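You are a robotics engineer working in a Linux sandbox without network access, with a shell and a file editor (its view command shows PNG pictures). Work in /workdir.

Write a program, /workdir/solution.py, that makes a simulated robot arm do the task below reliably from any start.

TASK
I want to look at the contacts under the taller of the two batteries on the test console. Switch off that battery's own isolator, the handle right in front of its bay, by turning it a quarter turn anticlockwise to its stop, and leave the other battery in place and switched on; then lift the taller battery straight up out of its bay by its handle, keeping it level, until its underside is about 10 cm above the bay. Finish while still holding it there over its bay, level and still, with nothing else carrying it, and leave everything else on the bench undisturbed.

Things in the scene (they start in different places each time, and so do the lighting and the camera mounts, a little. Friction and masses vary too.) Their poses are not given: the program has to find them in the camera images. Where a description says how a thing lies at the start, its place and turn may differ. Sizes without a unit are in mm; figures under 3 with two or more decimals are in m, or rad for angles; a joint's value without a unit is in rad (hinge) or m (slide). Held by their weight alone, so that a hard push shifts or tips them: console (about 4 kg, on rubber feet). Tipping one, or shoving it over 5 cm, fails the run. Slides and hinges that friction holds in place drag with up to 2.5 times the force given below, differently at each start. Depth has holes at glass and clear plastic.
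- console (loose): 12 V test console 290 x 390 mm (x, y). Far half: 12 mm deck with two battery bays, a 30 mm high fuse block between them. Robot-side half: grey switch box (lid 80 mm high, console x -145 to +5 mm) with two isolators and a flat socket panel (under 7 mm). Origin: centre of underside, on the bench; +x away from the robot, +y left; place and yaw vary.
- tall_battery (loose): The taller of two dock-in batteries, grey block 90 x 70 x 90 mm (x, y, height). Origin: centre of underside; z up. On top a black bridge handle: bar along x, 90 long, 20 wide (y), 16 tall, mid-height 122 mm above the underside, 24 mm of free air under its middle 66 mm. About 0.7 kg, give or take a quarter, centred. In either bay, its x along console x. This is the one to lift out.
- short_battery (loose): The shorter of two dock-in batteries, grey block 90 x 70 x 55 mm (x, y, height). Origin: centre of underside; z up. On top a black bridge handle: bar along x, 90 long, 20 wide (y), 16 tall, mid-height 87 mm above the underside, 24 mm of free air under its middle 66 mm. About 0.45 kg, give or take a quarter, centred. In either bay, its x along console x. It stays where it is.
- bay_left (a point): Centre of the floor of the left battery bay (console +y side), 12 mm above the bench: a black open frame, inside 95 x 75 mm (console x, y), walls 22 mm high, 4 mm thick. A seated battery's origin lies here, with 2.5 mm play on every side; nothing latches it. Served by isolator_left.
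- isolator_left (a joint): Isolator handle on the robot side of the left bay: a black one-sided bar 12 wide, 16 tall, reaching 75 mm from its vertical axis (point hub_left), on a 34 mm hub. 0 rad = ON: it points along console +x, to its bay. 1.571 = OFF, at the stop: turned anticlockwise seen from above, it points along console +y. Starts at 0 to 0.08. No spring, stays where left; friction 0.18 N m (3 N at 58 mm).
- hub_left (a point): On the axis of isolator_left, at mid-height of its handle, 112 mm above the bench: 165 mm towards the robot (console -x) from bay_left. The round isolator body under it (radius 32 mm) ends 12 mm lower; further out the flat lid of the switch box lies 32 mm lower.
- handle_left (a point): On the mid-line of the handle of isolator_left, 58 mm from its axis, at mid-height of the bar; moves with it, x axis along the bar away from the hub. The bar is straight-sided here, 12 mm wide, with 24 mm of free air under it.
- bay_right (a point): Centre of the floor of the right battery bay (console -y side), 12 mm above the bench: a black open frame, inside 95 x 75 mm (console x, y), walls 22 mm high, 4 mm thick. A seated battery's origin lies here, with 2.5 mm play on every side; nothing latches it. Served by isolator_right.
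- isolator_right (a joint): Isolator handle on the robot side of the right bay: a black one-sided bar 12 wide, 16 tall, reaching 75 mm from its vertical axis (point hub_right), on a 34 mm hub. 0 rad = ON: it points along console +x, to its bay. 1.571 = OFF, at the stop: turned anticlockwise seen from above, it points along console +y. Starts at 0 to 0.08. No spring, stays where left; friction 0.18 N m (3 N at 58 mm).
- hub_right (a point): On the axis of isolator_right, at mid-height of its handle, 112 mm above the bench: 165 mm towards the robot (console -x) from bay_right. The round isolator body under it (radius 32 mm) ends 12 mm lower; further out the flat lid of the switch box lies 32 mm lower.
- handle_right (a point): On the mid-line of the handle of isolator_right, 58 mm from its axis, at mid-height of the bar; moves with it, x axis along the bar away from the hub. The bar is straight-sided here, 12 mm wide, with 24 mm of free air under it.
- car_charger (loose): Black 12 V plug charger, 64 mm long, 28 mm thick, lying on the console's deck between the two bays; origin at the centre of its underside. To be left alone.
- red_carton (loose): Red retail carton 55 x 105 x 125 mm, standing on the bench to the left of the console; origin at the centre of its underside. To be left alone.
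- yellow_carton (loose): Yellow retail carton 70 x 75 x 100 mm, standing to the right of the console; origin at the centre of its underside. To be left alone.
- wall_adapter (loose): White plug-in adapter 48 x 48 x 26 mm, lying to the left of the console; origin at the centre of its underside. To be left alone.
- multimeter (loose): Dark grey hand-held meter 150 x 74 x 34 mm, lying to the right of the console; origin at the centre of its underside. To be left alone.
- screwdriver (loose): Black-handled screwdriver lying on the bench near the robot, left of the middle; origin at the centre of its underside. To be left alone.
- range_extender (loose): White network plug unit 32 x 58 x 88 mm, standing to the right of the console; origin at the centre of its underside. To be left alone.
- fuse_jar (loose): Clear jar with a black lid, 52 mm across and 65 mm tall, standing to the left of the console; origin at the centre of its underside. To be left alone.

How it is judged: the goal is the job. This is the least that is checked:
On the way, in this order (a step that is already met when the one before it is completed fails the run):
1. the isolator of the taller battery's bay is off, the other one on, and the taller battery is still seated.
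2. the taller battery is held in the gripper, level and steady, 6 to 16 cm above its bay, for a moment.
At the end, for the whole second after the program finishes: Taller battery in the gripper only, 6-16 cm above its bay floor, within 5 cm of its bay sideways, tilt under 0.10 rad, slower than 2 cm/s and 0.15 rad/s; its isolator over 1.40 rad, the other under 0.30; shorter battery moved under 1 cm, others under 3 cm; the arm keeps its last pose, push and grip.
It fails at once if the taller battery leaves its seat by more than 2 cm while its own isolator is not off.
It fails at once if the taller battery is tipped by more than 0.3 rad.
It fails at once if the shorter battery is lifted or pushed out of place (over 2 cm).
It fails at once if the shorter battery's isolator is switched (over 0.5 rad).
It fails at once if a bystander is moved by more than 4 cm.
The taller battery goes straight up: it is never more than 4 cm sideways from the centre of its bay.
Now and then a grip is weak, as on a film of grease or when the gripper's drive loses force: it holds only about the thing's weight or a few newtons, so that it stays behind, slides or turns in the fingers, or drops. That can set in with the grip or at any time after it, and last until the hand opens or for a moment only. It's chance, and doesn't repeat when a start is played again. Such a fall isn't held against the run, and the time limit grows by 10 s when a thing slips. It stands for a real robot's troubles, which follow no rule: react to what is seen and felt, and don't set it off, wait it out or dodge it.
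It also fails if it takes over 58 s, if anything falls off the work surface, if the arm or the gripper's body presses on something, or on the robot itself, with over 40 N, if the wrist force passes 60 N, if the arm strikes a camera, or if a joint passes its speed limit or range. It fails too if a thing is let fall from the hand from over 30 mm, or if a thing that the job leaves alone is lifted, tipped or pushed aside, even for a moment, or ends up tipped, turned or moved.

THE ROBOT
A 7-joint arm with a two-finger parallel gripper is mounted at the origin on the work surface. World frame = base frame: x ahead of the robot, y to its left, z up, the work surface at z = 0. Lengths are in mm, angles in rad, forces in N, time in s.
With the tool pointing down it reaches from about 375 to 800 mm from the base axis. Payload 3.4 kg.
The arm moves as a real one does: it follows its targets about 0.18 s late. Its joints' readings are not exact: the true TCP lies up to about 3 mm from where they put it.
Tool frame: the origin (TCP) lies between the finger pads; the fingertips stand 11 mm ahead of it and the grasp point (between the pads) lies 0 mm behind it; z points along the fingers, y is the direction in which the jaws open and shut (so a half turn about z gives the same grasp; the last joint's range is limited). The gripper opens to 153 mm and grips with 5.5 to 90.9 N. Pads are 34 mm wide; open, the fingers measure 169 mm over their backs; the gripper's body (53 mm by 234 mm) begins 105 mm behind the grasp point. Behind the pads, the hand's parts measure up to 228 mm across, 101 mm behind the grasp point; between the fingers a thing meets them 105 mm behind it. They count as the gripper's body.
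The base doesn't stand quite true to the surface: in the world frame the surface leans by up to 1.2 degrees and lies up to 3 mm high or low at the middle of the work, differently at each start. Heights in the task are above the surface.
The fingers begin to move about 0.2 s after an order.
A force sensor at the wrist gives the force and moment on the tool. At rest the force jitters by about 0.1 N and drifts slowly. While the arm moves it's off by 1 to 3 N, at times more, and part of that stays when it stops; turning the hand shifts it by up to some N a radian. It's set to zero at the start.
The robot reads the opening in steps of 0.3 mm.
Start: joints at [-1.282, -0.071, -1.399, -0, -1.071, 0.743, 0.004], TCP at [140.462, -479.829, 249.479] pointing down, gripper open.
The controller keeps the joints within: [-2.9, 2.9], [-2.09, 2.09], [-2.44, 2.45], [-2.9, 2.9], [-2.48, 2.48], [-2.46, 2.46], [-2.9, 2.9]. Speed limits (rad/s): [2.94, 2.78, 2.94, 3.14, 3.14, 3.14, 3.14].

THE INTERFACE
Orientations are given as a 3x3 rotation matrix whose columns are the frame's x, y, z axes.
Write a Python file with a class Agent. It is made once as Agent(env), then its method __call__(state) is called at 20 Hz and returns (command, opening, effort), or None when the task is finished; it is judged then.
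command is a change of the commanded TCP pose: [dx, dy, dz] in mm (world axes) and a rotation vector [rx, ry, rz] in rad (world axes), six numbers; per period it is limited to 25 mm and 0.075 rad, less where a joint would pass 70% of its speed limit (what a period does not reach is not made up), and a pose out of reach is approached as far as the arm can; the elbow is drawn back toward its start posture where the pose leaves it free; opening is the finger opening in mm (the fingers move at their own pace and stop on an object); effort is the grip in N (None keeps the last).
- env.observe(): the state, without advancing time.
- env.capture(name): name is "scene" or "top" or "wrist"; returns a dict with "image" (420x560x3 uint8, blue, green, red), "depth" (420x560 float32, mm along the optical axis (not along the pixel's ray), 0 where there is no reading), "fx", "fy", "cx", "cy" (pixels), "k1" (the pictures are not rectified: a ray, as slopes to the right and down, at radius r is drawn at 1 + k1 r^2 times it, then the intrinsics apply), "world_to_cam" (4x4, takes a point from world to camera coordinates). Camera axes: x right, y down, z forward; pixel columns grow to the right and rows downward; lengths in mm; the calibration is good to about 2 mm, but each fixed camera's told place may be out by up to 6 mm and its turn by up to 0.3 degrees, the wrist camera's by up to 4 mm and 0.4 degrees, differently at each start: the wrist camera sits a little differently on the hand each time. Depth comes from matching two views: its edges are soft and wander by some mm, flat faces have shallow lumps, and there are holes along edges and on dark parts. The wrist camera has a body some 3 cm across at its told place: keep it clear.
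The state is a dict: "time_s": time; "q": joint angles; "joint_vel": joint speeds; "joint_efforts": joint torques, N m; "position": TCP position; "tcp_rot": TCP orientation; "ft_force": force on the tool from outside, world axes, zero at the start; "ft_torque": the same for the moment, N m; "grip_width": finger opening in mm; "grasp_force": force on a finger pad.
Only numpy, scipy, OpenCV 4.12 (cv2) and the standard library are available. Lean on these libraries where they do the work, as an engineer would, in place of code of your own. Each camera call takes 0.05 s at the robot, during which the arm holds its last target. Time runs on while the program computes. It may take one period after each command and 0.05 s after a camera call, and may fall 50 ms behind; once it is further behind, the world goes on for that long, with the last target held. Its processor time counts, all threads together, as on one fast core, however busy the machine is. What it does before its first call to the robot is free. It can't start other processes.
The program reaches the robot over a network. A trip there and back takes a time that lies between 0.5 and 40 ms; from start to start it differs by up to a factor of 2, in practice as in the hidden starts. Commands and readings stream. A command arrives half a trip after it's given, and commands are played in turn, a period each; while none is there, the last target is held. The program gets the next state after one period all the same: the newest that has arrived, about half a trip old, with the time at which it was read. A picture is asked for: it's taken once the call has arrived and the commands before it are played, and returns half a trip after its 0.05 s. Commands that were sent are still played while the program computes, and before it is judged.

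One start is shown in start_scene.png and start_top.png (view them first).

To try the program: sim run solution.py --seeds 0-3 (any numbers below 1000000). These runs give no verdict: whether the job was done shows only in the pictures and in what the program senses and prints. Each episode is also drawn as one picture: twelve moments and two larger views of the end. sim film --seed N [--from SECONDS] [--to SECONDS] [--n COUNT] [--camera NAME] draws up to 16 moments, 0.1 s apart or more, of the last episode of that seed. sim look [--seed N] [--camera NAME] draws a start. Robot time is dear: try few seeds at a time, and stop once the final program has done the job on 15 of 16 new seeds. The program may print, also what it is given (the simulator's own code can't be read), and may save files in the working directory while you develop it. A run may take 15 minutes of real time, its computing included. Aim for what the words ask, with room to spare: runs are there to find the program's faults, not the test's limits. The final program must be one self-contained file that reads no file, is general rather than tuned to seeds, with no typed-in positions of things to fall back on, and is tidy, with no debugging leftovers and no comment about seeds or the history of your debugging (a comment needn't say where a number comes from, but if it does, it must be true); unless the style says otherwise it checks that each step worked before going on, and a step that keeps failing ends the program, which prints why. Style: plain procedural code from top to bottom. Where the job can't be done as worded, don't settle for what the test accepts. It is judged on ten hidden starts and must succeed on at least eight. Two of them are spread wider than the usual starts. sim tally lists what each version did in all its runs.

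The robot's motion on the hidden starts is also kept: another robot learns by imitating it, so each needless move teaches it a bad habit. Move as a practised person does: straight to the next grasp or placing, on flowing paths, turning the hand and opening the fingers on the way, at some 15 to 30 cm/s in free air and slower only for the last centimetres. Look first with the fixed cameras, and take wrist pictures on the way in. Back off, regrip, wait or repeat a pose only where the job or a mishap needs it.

View /workdir/start_scene.png

View /workdir/start_top.png

```bash
cd /workdir; ls -la; sim --help; sim run --help; sim look --help; sim film --help; python3 -c "import matplotlib" ; nproc
```

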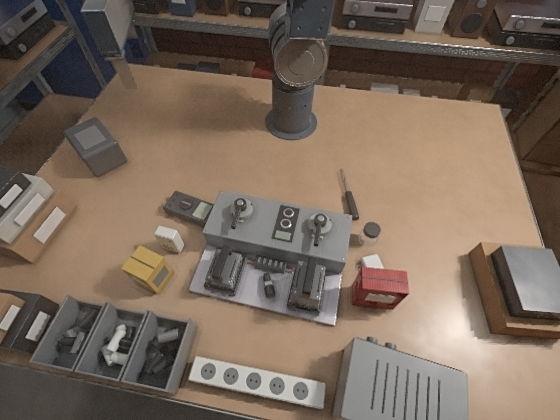

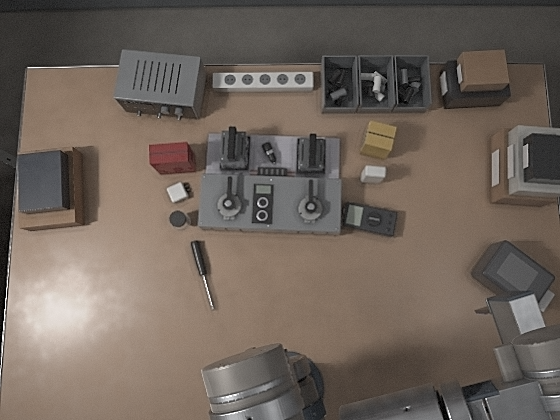

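```text
total 664
drwxr-xr-x  3 agent agent   4096 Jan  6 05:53 .
drwxr-xr-x 23 root  root    4096 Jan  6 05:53 ..
drwxr-xr-x  2 agent agent   4096 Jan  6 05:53 pics
-rw-r--r--  1 agent agent 335263 Jan  1  1970 start_scene.png
-rw-r--r--  1 agent agent 329548 Jan  1  1970 start_top.png
usage: sim [-h] {run,look,film,tally} ...

positional arguments:
  {run,look,film,tally}

options:
  -h, --help            show this help message and exit
usage: sim run [-h] [--seeds SEEDS] [--film] program

positional arguments:
  program

options:
  -h, --help     show this help message and exit
  --seeds SEEDS
  --film
usage: sim look [-h] [--seed SEED] [--camera CAMERA]

options:
  -h, --help       show this help message and exit
  --seed SEED
  --camera CAMERA
usage: sim film [-h] [--seed SEED] [--from START] [--to STOP] [--n N]
                [--camera CAMERA]

options:
  -h, --help       show this help message and exit
  --seed SEED
  --from START
  --to STOP
  --n N
  --camera CAMERA
4
Traceback (most recent call last):
  File "<string>", line 1, in <module>
    import matplotlib
ModuleNotFoundError: No module named 'matplotlib'
```

```bash
cd /workdir; mkdir -p data; cat > grab.py <<'E'
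import numpy as np, pickle, time
class Agent:
    def __init__(s, env):
        s.env=env
    def __call__(s, st):
        d={n:s.env.capture(n) for n in ("scene","top","wrist")}
        d['state']=st
        pickle.dump(d,open(f'/workdir/data/g_{time.time():.3f}.pkl','wb'))
        np.set_printoptions(precision=3,suppress=True)
        print(st)
        for n in ("scene","top","wrist"):
            print(n,{k:v for k,v in d[n].items() if k not in('image','depth')})
        return None
E
sim run grab.py --seeds 0-3; ls data pics; sim look --seed 0 --camera wrist
```

```text
seed 0: ran (1.46 s)
  peaks (forces smoothed over 0.04 s; joint_speed as a share of its limit): {'wrist_N': 0.03, 'joint_speed': 0.0}
  printed:
    {'time_s': 0.0, 'q': array([-1.282, -0.07 , -1.399,  0.   , -1.071,  0.743,  0.004]), 'joint_vel': array([-0.003, -0.001, -0.002, -0.   ,  0.001,  0.004,  0.001]), 'joint_efforts': array([ -0.227, -36.279,  41.269,  -1.82 ,   3.327,  -0.021,   0.039]), 'position': array([ 140.384, -479.443,  248.845]), 'tcp_rot': array([[-0.281,  0.96 , -0.   ],
           [ 0.96 ,  0.281,  0.001],
           [ 0.001,  0.   , -1.   ]]), 'ft_force': array([0., 0., 0.]), 'ft_torque': array([-0.004, -0.003, -0.007]), 'grasp_force': 0.0, 'grip_width': 152.77599999999998}
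    scene {'fx': 317.0077397842655, 'fy': 317.0077397842655, 'cx': 277.6069043168285, 'cy': 209.72108617616493, 'k1': 0.009379084266233862, 'world_to_cam': array([[  -0.182,    0.983,    0.018,   79.322],
           [   0.813,    0.16 ,   -0.559, -337.801],
           [  -0.553,   -0.087,   -0.829, 1224.658],
           [   0.   ,    0.   ,    0.   ,    1.   ]])}
    top {'fx': 497.4826559833704, 'fy': 497.4826559833704, 'cx': 278.07095911683655, 'cy': 209.89954362965108, 'k1': -0.037010717005678984, 'world_to_cam': array([[   0.011,   -1.   ,   -0.01 ,    4.944],
           [  -0.986,   -0.009,   -0.165,  490.914],
           [   0.165,    0.012,   -0.986, 1362.084],
           [   0.   ,    0.   ,    0.   ,    1.   ]])}
    wrist {'fx': 303.9538227788082, 'fy': 303.9538227788082, 'cx': 276.778581398415, 'cy': 209.9415530197116, 'k1': -0.01735623661647413, 'world_to_cam': array([[ -0.96 ,  -0.281,  -0.001,  -4.76 ],
           [ -0.274,   0.936,   0.22 , 458.97 ],
           [ -0.061,   0.211,  -0.975, 559.216],
           [  0.   ,   0.   ,   0.   ,   1.   ]])}
seed 1: ran (1.47 s)
  peaks (forces smoothed over 0.04 s; joint_speed as a share of its limit): {'wrist_N': 0.04, 'joint_speed': 0.0}
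  printed:
    {'time_s': 0.0, 'q': array([-1.282, -0.07 , -1.399,  0.   , -1.071,  0.743,  0.004]), 'joint_vel': array([-0.003, -0.   ,  0.003,  0.002,  0.002,  0.003,  0.001]), 'joint_efforts': array([  0.543, -36.673,  43.314,  -1.566,   3.323,   0.02 ,   0.038]), 'position': array([ 140.461, -479.738,  249.295]), 'tcp_rot': array([[-0.281,  0.96 , -0.   ],
           [ 0.96 ,  0.281,  0.001],
           [ 0.001,  0.   , -1.   ]]), 'ft_force': array([0., 0., 0.]), 'ft_torque': array([ 0.007, -0.015,  0.004]), 'grasp_force': 0.0, 'grip_width': 152.77599999999998}
    scene {'fx': 317.0077397842655, 'fy': 317.0077397842655, 'cx': 277.6069043168285, 'cy': 209.72108617616493, 'k1': 0.009379084266233862, 'world_to_cam': array([[  -0.218,    0.976,   -0.008,  105.044],
           [   0.822,    0.179,   -0.541, -371.545],
           [  -0.527,   -0.124,   -0.841, 1205.921],
           [   0.   ,    0.   ,    0.   ,    1.   ]])}
    top {'fx': 497.4826559833704, 'fy': 497.4826559833704, 'cx': 278.07095911683655, 'cy': 209.89954362965108, 'k1': -0.037010717005678984, 'world_to_cam': array([[   0.015,   -1.   ,    0.023,   -5.781],
           [  -0.988,   -0.018,   -0.154,  494.457],
           [   0.154,   -0.021,   -0.988, 1347.455],
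           [   0.   ,    0.   ,    0.   ,    1.   ]])}
    wrist {'fx': 303.9538227788082, 'fy': 303.9538227788082, 'cx': 276.778581398415, 'cy': 209.9415530197116, 'k1': -0.01735623661647413, 'world_to_cam': array([[ -0.96 ,  -0.281,  -0.001,  -4.762],
           [ -0.274,   0.936,   0.219, 459.514],
           [ -0.061,   0.211,  -0.976, 559.354],
           [  0.   ,   0.   ,   0.   ,   1.   ]])}
seed 2: ran (1.46 s)
  peaks (forces smoothed over 0.04 s; joint_speed as a share of its limit): {'wrist_N': 0.03, 'joint_speed': 0.0}
  printed:
    {'time_s': 0.0, 'q': array([-1.282, -0.07 , -1.4  ,  0.   , -1.071,  0.743,  0.004]), 'joint_vel': array([ 0.002,  0.001,  0.002, -0.002,  0.001, -0.   ,  0.   ]), 'joint_efforts': array([ -0.406, -36.182,  41.221,  -1.869,   3.349,  -0.024,  -0.007]), 'position': array([ 140.395, -479.403,  248.829]), 'tcp_rot': array([[-0.281,  0.96 , -0.   ],
           [ 0.96 ,  0.281,  0.001],
           [ 0.002,  0.   , -1.   ]]), 'ft_force': array([0., 0., 0.]), 'ft_torque': array([ 0.002,  0.009, -0.005]), 'grasp_force': 0.0, 'grip_width': 152.77599999999998}
    scene {'fx': 317.0077397842655, 'fy': 317.0077397842655, 'cx': 277.6069043168285, 'cy': 209.72108617616493, 'k1': 0.009379084266233862, 'world_to_cam': array([[  -0.221,    0.975,    0.025,   81.314],
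           [   0.819,    0.199,   -0.538, -347.408],
           [  -0.529,   -0.098,   -0.843, 1195.258],
           [   0.   ,    0.   ,    0.   ,    1.   ]])}
    top {'fx': 497.4826559833704, 'fy': 497.4826559833704, 'cx': 278.07095911683655, 'cy': 209.89954362965108, 'k1': -0.037010717005678984, 'world_to_cam': array([[   0.002,   -0.999,   -0.04 ,   37.3  ],
           [  -0.986,    0.004,   -0.169,  484.182],
           [   0.169,    0.04 ,   -0.985, 1340.37 ],
           [   0.   ,    0.   ,    0.   ,    1.   ]])}
    wrist {'fx': 303.9538227788082, 'fy': 303.9538227788082, 'cx': 276.778581398415, 'cy': 209.9415530197116, 'k1': -0.01735623661647413, 'world_to_cam': array([[ -0.96 ,  -0.281,  -0.001,  -4.753],
           [ -0.274,   0.936,   0.22 , 458.974],
           [ -0.061,   0.211,  -0.975, 559.211],
           [  0.   ,   0.   ,   0.   ,   1.   ]])}
seed 3: ran (1.46 s)
  peaks (forces smoothed over 0.04 s; joint_speed as a share of its limit): {'wrist_N': 0.02, 'joint_speed': 0.0}
  printed:
    {'time_s': 0.0, 'q': array([-1.282, -0.07 , -1.4  ,  0.   , -1.071,  0.743,  0.004]), 'joint_vel': array([ 0.   ,  0.001, -0.001, -0.001, -0.   , -0.002, -0.   ]), 'joint_efforts': array([ -0.745, -36.915,  41.264,  -2.057,   3.261,   0.049,   0.047]), 'position': array([ 140.4  , -479.428,  248.822]), 'tcp_rot': array([[-0.281,  0.96 , -0.   ],
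           [ 0.96 ,  0.281,  0.001],
           [ 0.001,  0.   , -1.   ]]), 'ft_force': array([0., 0., 0.]), 'ft_torque': array([-0.004, -0.006, -0.009]), 'grasp_force': 0.0, 'grip_width': 152.77599999999998}
    scene {'fx': 317.0077397842655, 'fy': 317.0077397842655, 'cx': 277.6069043168285, 'cy': 209.72108617616493, 'k1': 0.009379084266233862, 'world_to_cam': array([[  -0.241,    0.971,   -0.002,  117.675],
           [   0.815,    0.201,   -0.543, -340.501],
           [  -0.527,   -0.133,   -0.84 , 1201.583],
           [   0.   ,    0.   ,    0.   ,    1.   ]])}
    top {'fx': 497.4826559833704, 'fy': 497.4826559833704, 'cx': 278.07095911683655, 'cy': 209.89954362965108, 'k1': -0.037010717005678984, 'world_to_cam': array([[   0.015,   -1.   ,   -0.008,   -2.834],
           [  -0.988,   -0.014,   -0.151,  468.723],
           [   0.151,    0.01 ,   -0.989, 1376.364],
           [   0.   ,    0.   ,    0.   ,    1.   ]])}
    wrist {'fx': 303.9538227788082, 'fy': 303.9538227788082, 'cx': 276.778581398415, 'cy': 209.9415530197116, 'k1': -0.01735623661647413, 'world_to_cam': array([[ -0.96 ,  -0.281,  -0.001,  -4.752],
           [ -0.274,   0.936,   0.22 , 458.976],
           [ -0.061,   0.211,  -0.975, 559.212],
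           [  0.   ,   0.   ,   0.   ,   1.   ]])}
4 run
data:
g_1799214811.314.pkl
g_1799214811.551.pkl
g_1799214811.707.pkl
g_1799214811.820.pkl

pics:
picture: /workdir/pics/look_1.png
```

```bash
cd /workdir; cat > dev.py <<'E'
import numpy as np, cv2, pickle, glob
np.set_printoptions(precision=3,suppress=True,linewidth=150)
def cloud(c):
    v,u=np.indices(c['depth'].shape)
    xd=(u-c['cx'])/c['fx']; yd=(v-c['cy'])/c['fy']
    x,y=xd,yd
    for _ in range(4):
        s=1+c['k1']*(x*x+y*y); x,y=xd/s,yd/s
    z=c['depth']; P=np.stack([x*z,y*z,z],-1)
    T=np.linalg.inv(c['world_to_cam'])
    W=P@T[:3,:3].T+T[:3,3]; W[z<=0]=np.nan
    return W
def hcol(z,lo=-10,hi=160):
    a=cv2.applyColorMap(np.clip((np.nan_to_num(z)-lo)/(hi-lo)*255,0,255).astype(np.uint8),cv2.COLORMAP_TURBO); a[np.isnan(z)]=255; return a
E
cat > v.py <<'E'
from dev import *
rows=[]
for f in sorted(glob.glob('data/g_*'))[:4]:
    d=pickle.load(open(f,'rb')); r=[]
    for n,(u,v) in (('top',(170,90)),('scene',(170,170))):
        W=cloud(d[n])
        for im in (d[n]['image'],hcol(W[...,2])):
            r.append(cv2.resize(im[v:v+170,u:u+220],None,fx=2.2,fy=2.2,interpolation=cv2.INTER_NEAREST))
    rows.append(np.hstack(r))
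    T=np.eye(4);T[:3,:3]=d['state']['tcp_rot'];T[:3,3]=d['state']['position']
    print(np.linalg.inv(T)@np.linalg.inv(d['wrist']['world_to_cam']))
    for n in('top','scene'):print(np.linalg.inv(d[n]['world_to_cam'])[:3,3])
cv2.imwrite('v.png',np.vstack(rows))
E
python3 v.py
```

View /workdir/v.png

View /workdir/pics/look_1.png

```text
[[   0.       0.976    0.219  -70.972]
 [  -1.       0.       0.001   -5.308]
 [   0.001   -0.219    0.976 -195.747]
 [   0.       0.       0.       1.   ]]
[ 281.127   31.256 1407.177]
[963.425 113.954 813.728]
[[   0.       0.976    0.219  -70.962]
 [  -1.       0.       0.001   -5.303]
 [   0.001   -0.219    0.976 -195.718]
 [   0.       0.       0.       1.   ]]
[ 258.991   -6.816 1424.49 ]
[966.016  83.132 824.676]
[[   0.       0.976    0.219  -70.979]
 [  -1.       0.       0.001   -5.322]
 [   0.001   -0.219    0.976 -195.736]
 [   0.       0.       0.       1.   ]]
[ 250.717  -18.429 1403.288]
[935.368 107.209 818.253]
[[   0.       0.976    0.219  -70.965]
 [  -1.       0.       0.001   -5.315]
 [   0.001   -0.219    0.976 -195.74 ]
 [   0.       0.       0.       1.   ]]
[ 256.096  -10.718 1431.219]
[938.974 113.616 824.02 ]
```

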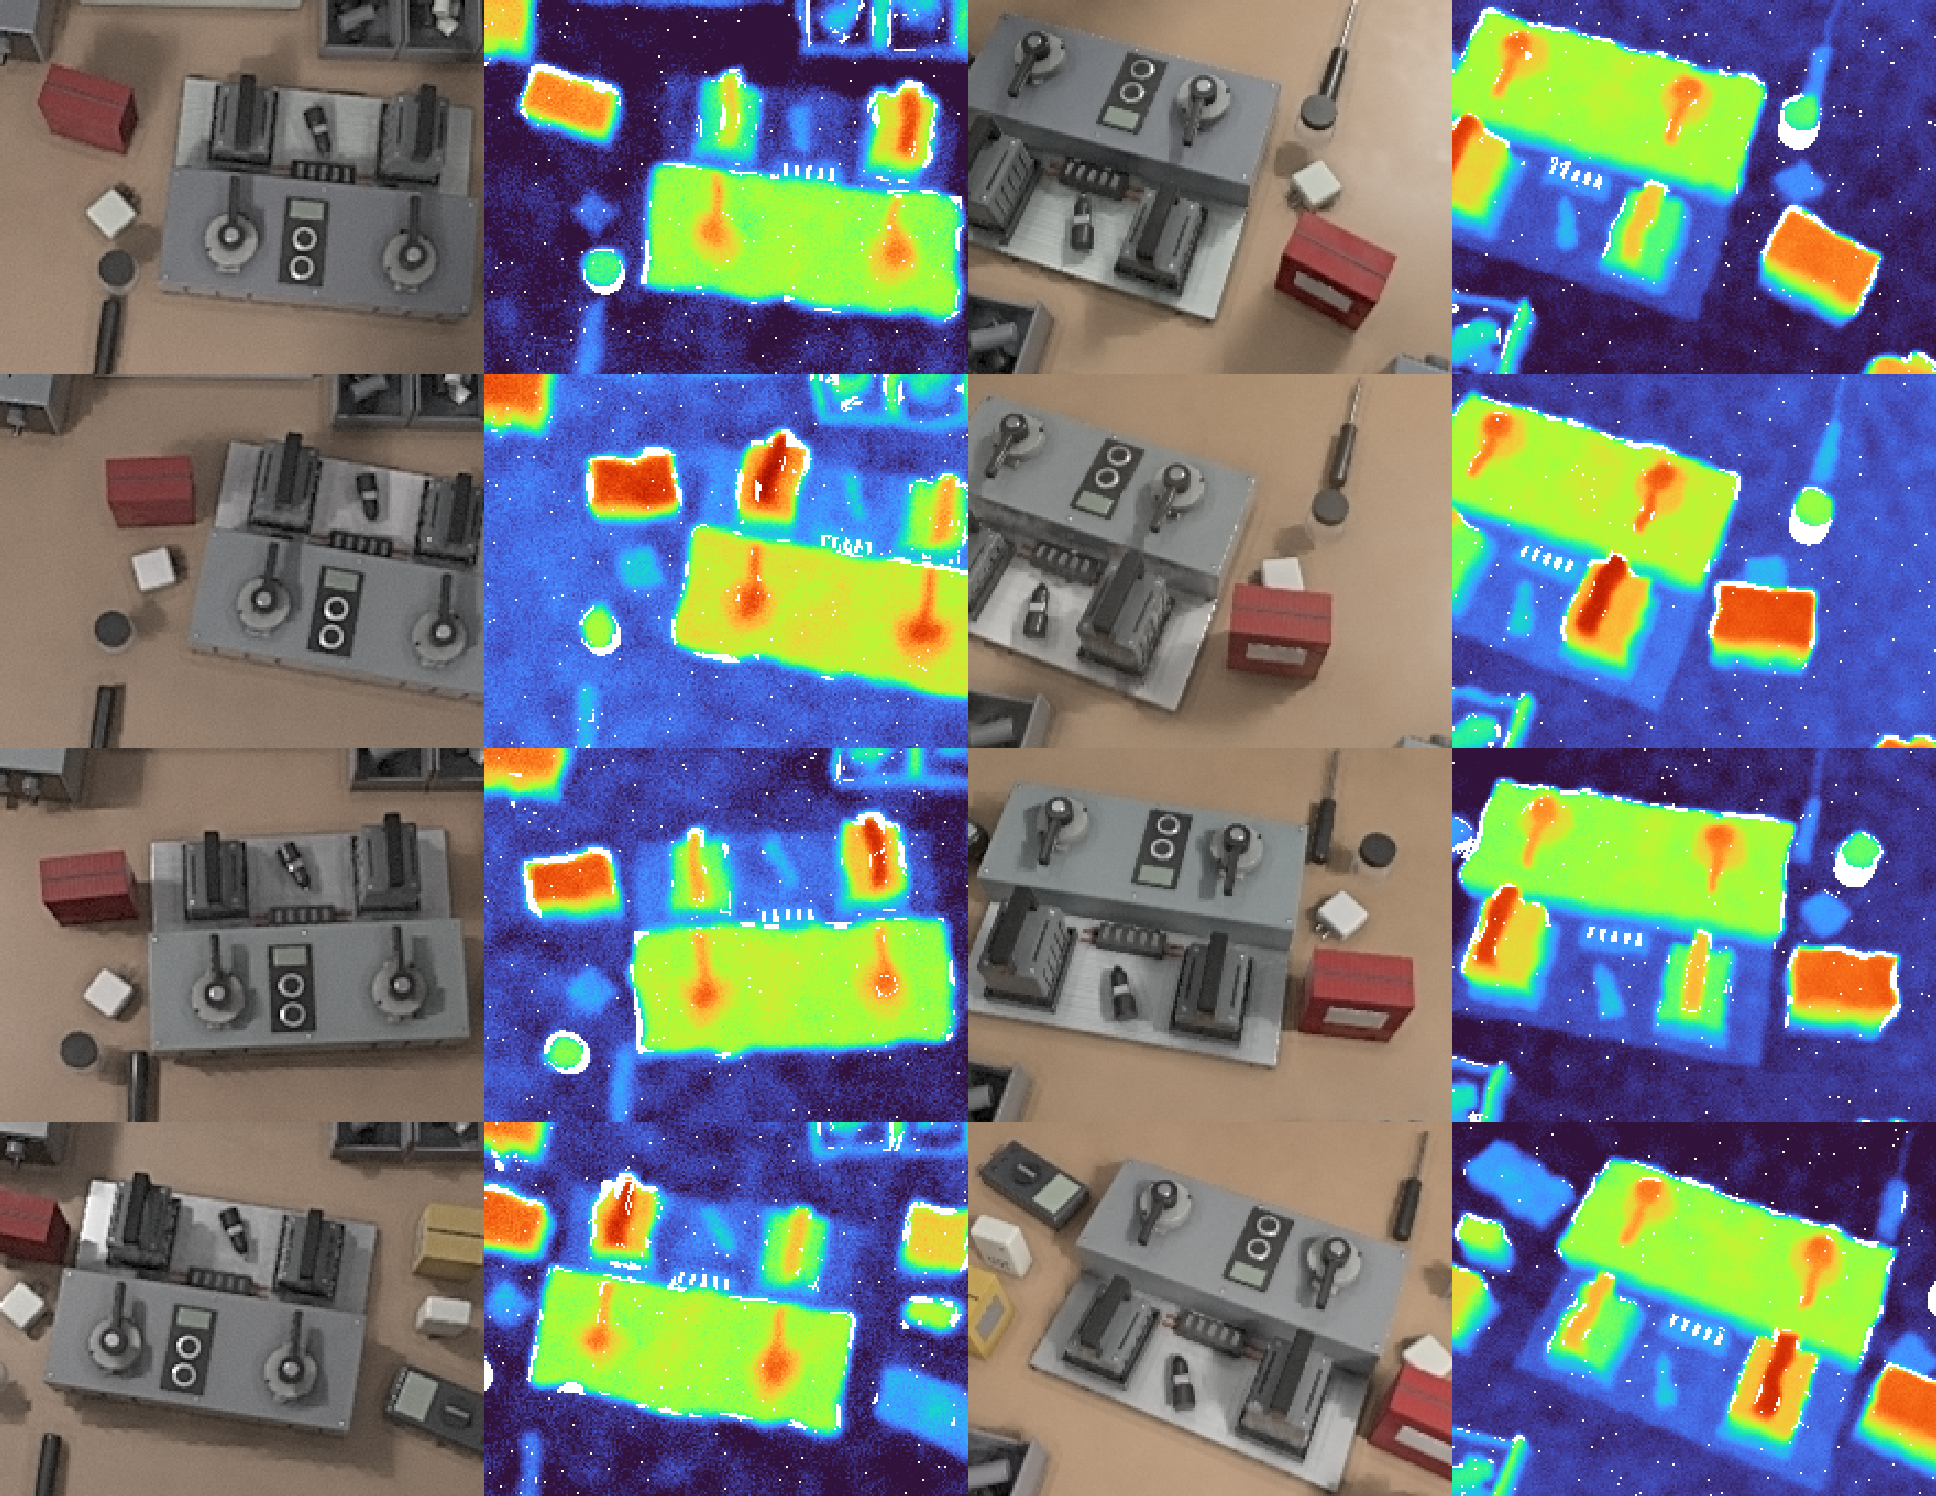

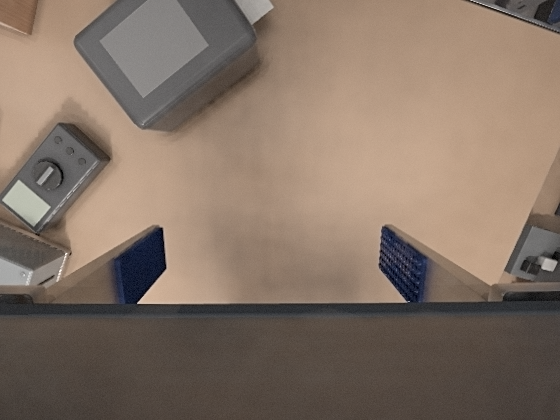

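```bash
cd /workdir; cat > v2.py <<'E'
from dev import *
from scipy import ndimage as ni
rows=[];full=[]
for f in sorted(glob.glob('data/g_*'))[:4]:
    d=pickle.load(open(f,'rb')); r=[]
    for n in ('top','scene'):
        c=d[n];W=cloud(c); P=W.reshape(-1,3); P=P[np.isfinite(P[:,0])]
        Q=P[(P[:,0]>150)&(P[:,0]<850)&(abs(P[:,1])<500)&(abs(P[:,2])<30)]
        k=np.ones(len(Q),bool);A=np.c_[Q[:,:2]-[550,0],np.ones(len(Q))]
        for t in (10,6,4,4,4):
            pl=np.linalg.lstsq(A[k],Q[k,2],rcond=None)[0];k=abs(A@pl-Q[:,2])<t
        nz=np.array([-pl[0],-pl[1],1]);nz/=np.linalg.norm(nz);nx=np.cross([0,1,0],nz);nx/=np.linalg.norm(nx);R=np.c_[nx,np.cross(nz,nx),nz]
        o=np.array([550,0,pl[2]]);B=(P-o)@R
        ij=np.round((B[:,:2]+[550,700])/4).astype(int);ok=(ij>=0).all(1)&(ij<[270,350]).all(1)
        H=np.full((270,350),-99.);np.maximum.at(H,tuple(ij[ok].T),B[ok,2])
        if n=='top':full.append(hcol(np.where(H<-90,np.nan,H),-10,300)[::-1,::-1])
        m=cv2.morphologyEx((abs(H-80)<8).astype(np.uint8),cv2.MORPH_CLOSE,np.ones((3,3)));m=cv2.morphologyEx(m,cv2.MORPH_OPEN,np.ones((5,5)))
        l,N=ni.label(m);b=np.argmax(np.bincount(l.ravel())[1:])+1
        (cx,cy),(w,h),a=cv2.minAreaRect(np.argwhere(l==b).astype(np.float32))
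        if w>h:w,h,a=h,w,a-90
        a=np.radians(a);ctr=np.array([cx,cy])*4-[550,700];R2=np.array([[np.cos(a),-np.sin(a)],[np.sin(a),np.cos(a)]])
        C=np.c_[(B[:,:2]-ctr)@R2+[-70,0],B[:,2]]
        print(n,pl*[57.3,57.3,1],ctr+[550,0],w*4,h*4,a,'lid',np.median(C[(abs(C[:,0]+70)<60)&(abs(C[:,1])<180),2]))
        for s in(1,-1):
            k=(C[:,0]>-135)&(C[:,0]<-55)&(abs(C[:,1]-s*115)<50)&(C[:,2]>97);k2=(C[:,0]>20)&(C[:,0]<140)&(abs(C[:,1]-s*115)<60)&(C[:,2]>55)
            print('   hub',C[k].mean(0),'bat',C[k2].mean(0),np.percentile(C[k2,2],[50,95]))
cv2.imwrite('v.png',cv2.resize(np.vstack([np.hstack(full[:2]),np.hstack(full[2:])]),None,fx=2,fy=2))
E
python3 v2.py
```

View /workdir/v.png

```text
top [-0.773  0.148 -7.452] [521.361 -97.729] 152.22708129882812 385.567138671875 -0.1022066631570065 lid 82.43761735797008
   hub [-84.104 111.324 109.103] bat [ 78.729 110.47   75.131] [ 69.577 103.754]
   hub [ -84.545 -106.863  109.88 ] bat [  75.92  -103.619  102.415] [101.803 137.698]
scene [-0.851  0.003 -4.459] [ 530.075 -103.137] 154.72048950195312 388.4471740722656 -0.08673835775555376 lid 82.16267924186994
   hub [-80.696 110.622 109.463] bat [ 85.127 113.919  78.755] [ 69.169 107.326]
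   hub [ -81.757 -105.987  110.117] bat [ 83.459 -98.702 103.864] [101.899 141.42 ]
top [0.007 0.554 9.359] [ 520.391 -129.724] 151.28175354003906 377.6500244140625 -0.17021181317272488 lid 80.93206047450194
   hub [-84.761 106.471 108.58 ] bat [ 71.476 107.781 105.874] [104.92  139.688]
   hub [ -85.319 -105.581  109.529] bat [  74.307 -107.048   77.503] [ 73.405 102.499]
scene [-0.144  0.788  2.62 ] [ 523.272 -133.247] 159.38919067382812 392.2213134765625 -0.16977825054725998 lid 81.20425757898452
   hub [-84.455 113.967 109.586] bat [ 85.369 118.391 106.583] [103.014 142.711]
   hub [ -84.671 -106.131  110.543] bat [ 80.303 -99.343  79.092] [ 69.752 107.587]
top [ 0.335  0.842 -1.339] [513.442 -48.426] 152.42568969726562 384.5352783203125 0.01886568752049921 lid 82.45747838953685
   hub [-86.309 105.216 109.305] bat [ 71.623 112.595  77.514] [ 71.947 105.519]
   hub [ -80.037 -107.17   109.727] bat [  77.174 -101.232  102.572] [102.13  140.269]
scene [ 0.075  0.97  -6.083] [505.311 -47.594] 154.872314453125 391.618408203125 0.05549850445065074 lid 82.2706948108739
   hub [-80.166 111.594 110.825] bat [ 87.592 110.268  78.183] [ 69.646 108.018]
   hub [ -81.067 -105.18   109.925] bat [  86.967 -100.857  105.576] [102.94 143.48]
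top [ 1.107  0.09  -3.808] [516.891  92.681] 153.30990600585938 286.5309143066406 -0.13255151956569636 lid 81.41921305185325
   hub [-78.687  75.08  109.536] bat [ 63.228 103.482 107.436] [108.769 140.932]
   hub [ -87.481 -149.326  114.599] bat [  79.109 -150.343   80.69 ] [ 78.822 103.807]
scene [ 1.172  0.221 -4.878] [513.605  55.97 ] 153.96719360351562 210.51483154296875 -0.16910114184010733 lid 81.71741049908441
   hub [-83.143 105.026 111.069] bat [ 85.254 110.662 106.703] [102.821 141.634]
   hub [ -80.282 -111.996  111.077] bat [  84.945 -105.566   78.996] [ 69.919 108.533]
```

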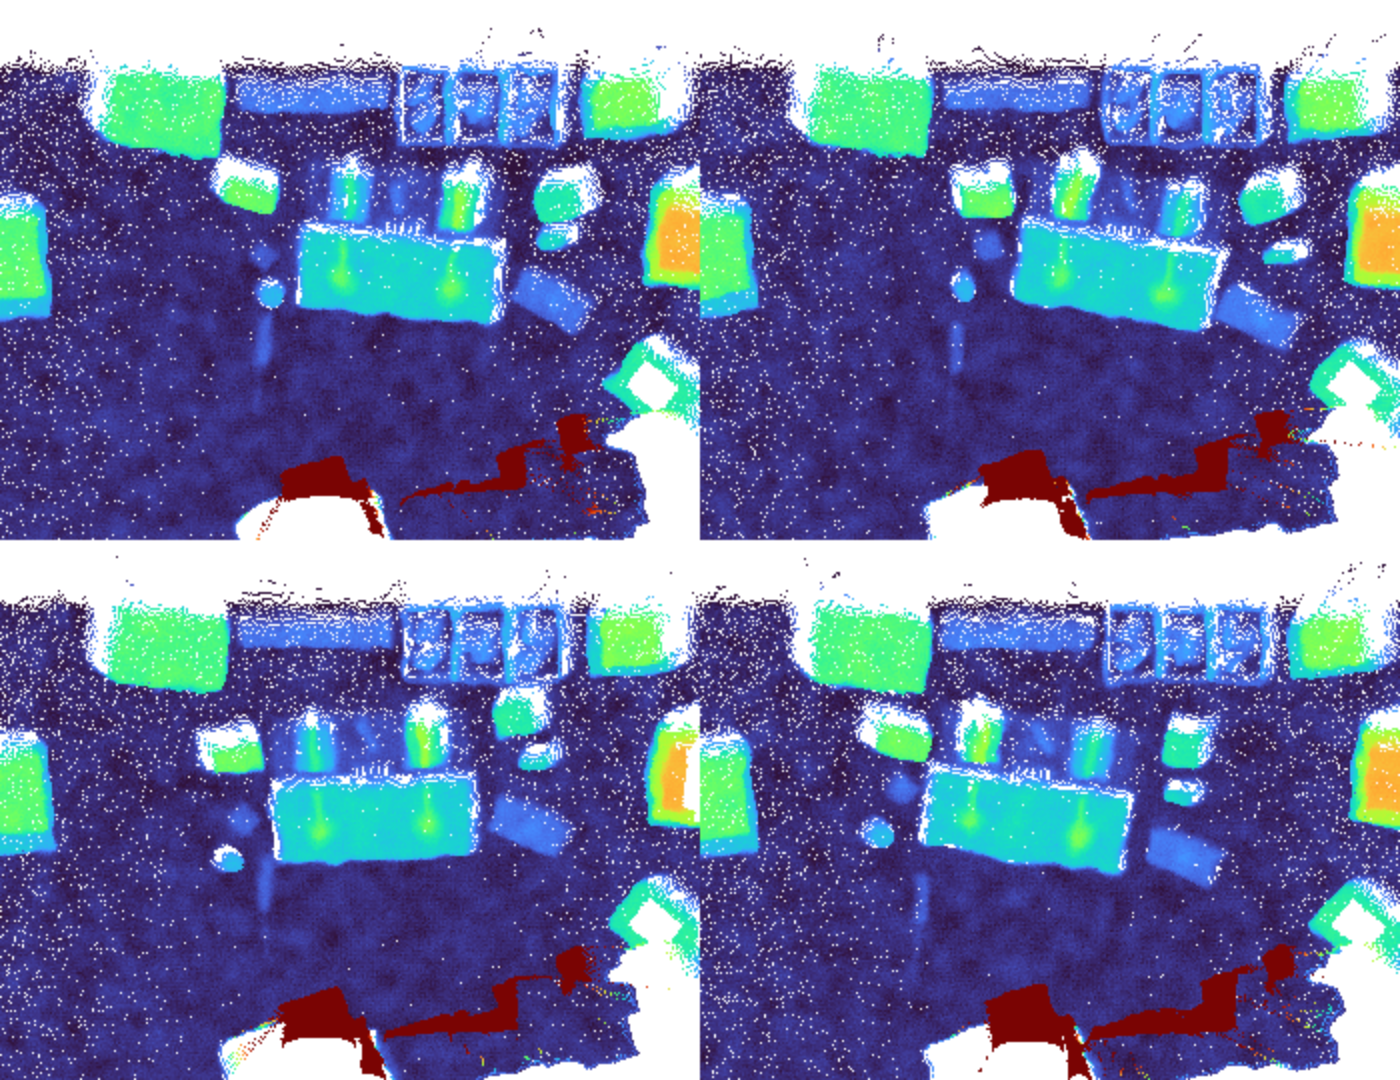

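```bash
cd /workdir; cat > base.py <<'E'
import cv2
import numpy as np
from scipy.spatial.transform import Rotation
from scipy.interpolate import BSpline
cv2.setNumThreads(1)
DT=0.05
HUB_X,BAY_X,BAY_Y=-85.,80.,108.
def transform(T,p): return p@T[:3,:3].T+T[:3,3]
def cloud(shot,step=1):
    z=shot['depth'][::step,::step]
    v,u=np.nonzero(z>0); z=z[v,u]
    d=np.c_[(u*step-shot['cx'])/shot['fx'],(v*step-shot['cy'])/shot['fy']]
    r=d/(1+shot['k1']*(d*d).sum(1,keepdims=True))
    r=d/(1+shot['k1']*(r*r).sum(1,keepdims=True))
    return transform(np.linalg.inv(shot['world_to_cam']),np.c_[r*z[:,None],z])
def fit_bench(P):
    Q=P[(P[:,0]>150)&(P[:,0]<850)&(abs(P[:,1])<500)&(abs(P[:,2])<30)][::5]
    k=np.ones(len(Q),bool);A=np.c_[Q[:,:2],np.ones(len(Q))]
    for t in (10,6,4,4,4):
        pl=np.linalg.lstsq(A[k],Q[k,2],rcond=None)[0];k=abs(A@pl-Q[:,2])<t
    return pl
def plane_frame(pl):
    T=np.eye(4);T[:3,:3]=Rotation.from_rotvec([np.arctan(pl[1]),-np.arctan(pl[0]),0]).as_matrix();T[2,3]=pl[2];return T
def to_local(xy,pose):
    c,s=np.cos(pose[2]),np.sin(pose[2]);return (xy-pose[:2])@np.array([[c,-s],[s,c]])
def to_bench(xy,pose):
    c,s=np.cos(pose[2]),np.sin(pose[2]);return np.asarray(xy)@np.array([[c,s],[-s,c]])+pose[:2]
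def model(xy):
    x,y=xy[...,0],abs(xy[...,1])
    h=np.where((abs(x)<145)&(y<195),np.where(x<5,80.,12.),0.)
    h[np.hypot(x-HUB_X,y-BAY_Y)<30]=105
    h[(abs(x-BAY_X)<45)&(abs(y-BAY_Y)<35)]=90
    return h
def find_console(B):
    cell=4;org=np.array([200,-550]);shape=(190,275)
    ij=np.round((B[:,:2]-org)/cell).astype(int);ok=(ij>=0).all(1)&(ij<shape).all(1)&(B[:,2]<200)
    k=np.ravel_multi_index(ij[ok].T,shape);n=np.bincount(k,minlength=np.prod(shape));s=np.bincount(k,np.clip(B[ok,2],0,105),minlength=np.prod(shape))
    bl=lambda a:cv2.GaussianBlur(a.reshape(shape).astype(np.float32),(0,0),1)
    H=bl(s)/(bl(n)+1e-3)
    g=np.moveaxis(np.mgrid[-55:56,-60:61],0,-1)*cell
    best=[]
    for yaw in np.arange(-.7,.71,.04):
        l=to_local(g,np.array([0,0,yaw]));t=model(l).astype(np.float32)
        r=cv2.matchTemplate(H,t,cv2.TM_CCOEFF_NORMED) if 0 else cv2.matchTemplate(H,t,cv2.TM_SQDIFF,mask=((abs(l[...,0])<165)&(abs(l[...,1])<215)).astype(np.float32))
        v,_,(j,i),_=cv2.minMaxLoc(r);best.append((v,org[0]+(i+55)*cell,org[1]+(j+60)*cell,yaw))
    b=min(best);return np.array(b[1:]),np.sqrt(b[0]/(330*430/16))
E
cat > proto_body.py <<'E'
import pickle,time
DOWN=Rotation.from_matrix(np.diag([-1.,1,-1]))
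class Agent:
    def __init__(s,env):
        s.env=env;s.log=[];s.shots=[];s.g=s.job();s.tag=''
    def __call__(s,st):
        s.st=st;s.log.append((s.tag,st,getattr(s,'cmd',None)))
        r=next(s.g,None)
        if r is None: pickle.dump((s.log,s.shots,s.bench,s.con,s.side),open(f'/workdir/data/p_{time.time():.3f}.pkl','wb'))
        return r
    def shot(s,n):
        c=s.env.capture(n);s.shots.append((s.tag,n,c,s.st));return c
    def send(s,p,op,ef):
        R=Rotation.from_matrix(s.bench[:3,:3])
        d=R.apply(p[:3]-s.cmd[:3]);r=(R*Rotation.from_euler('xyz',p[3:])*Rotation.from_euler('xyz',s.cmd[3:]).inv()*R.inv()).as_rotvec()
        s.cmd=p.copy();return np.r_[d,r],op,ef
    def move(s,pts,T,op,ef,pics=()):
        pts=np.array([s.cmd]+pts);k=len(pts)-1;sp=BSpline(np.r_[np.zeros(k+1),np.ones(k+1)],pts,k);n=int(T/DT)
        for i in range(1,n+1):
            yield s.send(sp((1-np.cos(np.pi*i/n))/2),op,ef)
            if n-i in pics:s.shot('wrist')
    def wait(s,T,op,ef):
        for i in range(int(T/DT)):yield s.send(s.cmd,op,ef)
    def job(s):
        t0=time.process_time()
        C=[cloud(s.shot(n)) for n in('top','scene')];pl=[fit_bench(P) for P in C]
        s.bench=plane_frame(np.mean(pl,0));B=np.vstack([transform(np.linalg.inv(plane_frame(p)),P) for p,P in zip(pl,C)])
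        con,sc=find_console(B);s.con=con;L=to_local(B[:,:2],con)
        hs=[np.percentile(B[(abs(L[:,0]-BAY_X)<35)&(abs(L[:,1]-k*BAY_Y)<25),2],90) for k in(1,-1)]
        side=s.side=1 if hs[0]>hs[1] else -1
        print(con,sc,hs,time.process_time()-t0)
        inv=np.linalg.inv(s.bench)
        s.cmd=np.r_[transform(inv,s.st['position']),(Rotation.from_matrix(inv[:3,:3]@s.st['tcp_rot'])*DOWN.inv()).as_euler('xyz')]
        def P(x,y,z,a=0):return np.r_[to_bench([x,y+side*BAY_Y],con),z,0,0,con[2]+a]
        s.tag='app'
        mid=P(HUB_X+58,0,260);mid[:2]=[450,-330];mid[5]=-.5
        yield from s.move([mid,P(HUB_X+30,0,260),P(HUB_X+58,0,230),P(HUB_X+58,0,150)],4,50,20,(30,24,18,12,6))
        yield from s.wait(.5,50,20);s.shot('wrist')
        s.tag='down'
        yield from s.move([P(HUB_X+58,0,112)],1,50,20);yield from s.wait(.3,50,20);s.shot('wrist')
        s.tag='close'
        yield from s.wait(1.5,0,10);s.shot('wrist')
        s.tag='turn'
        for i in range(1,51):
            a=1.5*(1-np.cos(np.pi*i/50))/2
            yield s.send(P(HUB_X+58*np.cos(a),58*np.sin(a),112,a),0,10)
        yield from s.wait(.5,0,10);s.shot('wrist')
        s.tag='open';yield from s.wait(.6,50,10)
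        s.tag='hop'
        yield from s.move([P(HUB_X,58,200,1.5),P(HUB_X,58,220,1.3),P(BAY_X,0,240),P(BAY_X,0,180)],2.5,60,20,(40,32,24,16,8))
        yield from s.wait(.4,60,20);s.shot('wrist')
        yield from s.move([P(BAY_X,0,130)],1,60,20);yield from s.wait(.3,60,20);s.shot('wrist')
        s.tag='grip';yield from s.wait(1.5,0,60);s.shot('wrist')
        s.tag='lift';yield from s.move([P(BAY_X,0,230)],1.5,0,60);yield from s.wait(1,0,60);s.shot('wrist');s.shot('scene');s.shot('top')
E
cat base.py proto_body.py > proto.py; sim run proto.py --seeds 0-1; ls pics
```

```text
seed 0: ran (21.54 s, 0.12 s of it while the program computed)
  peaks (forces smoothed over 0.04 s; joint_speed as a share of its limit): {'wrist_N': 20.26, 'joint_speed': 0.4}
  printed:
    [ 5.92e+02 -1.46e+02 -1.80e-01] 15.803058552680563 [np.float64(141.41847368151772), np.float64(106.15111575901031)] 0.34157588199999994
seed 1: ran (21.7 s, 0.16 s of it while the program computed)
  peaks (forces smoothed over 0.04 s; joint_speed as a share of its limit): {'wrist_N': 15.03, 'joint_speed': 0.43}
  printed:
    [ 5.96e+02 -1.10e+02 -1.00e-01] 16.391351988597354 [np.float64(106.06911452607224), np.float64(141.06842694418796)] 0.29102173400000003
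seed 0 drawn, picture: /workdir/pics/film_6_0.png
seed 1 drawn, picture: /workdir/pics/film_6_1.png
2 run
film_6_0.png
film_6_1.png
look_1.png
```

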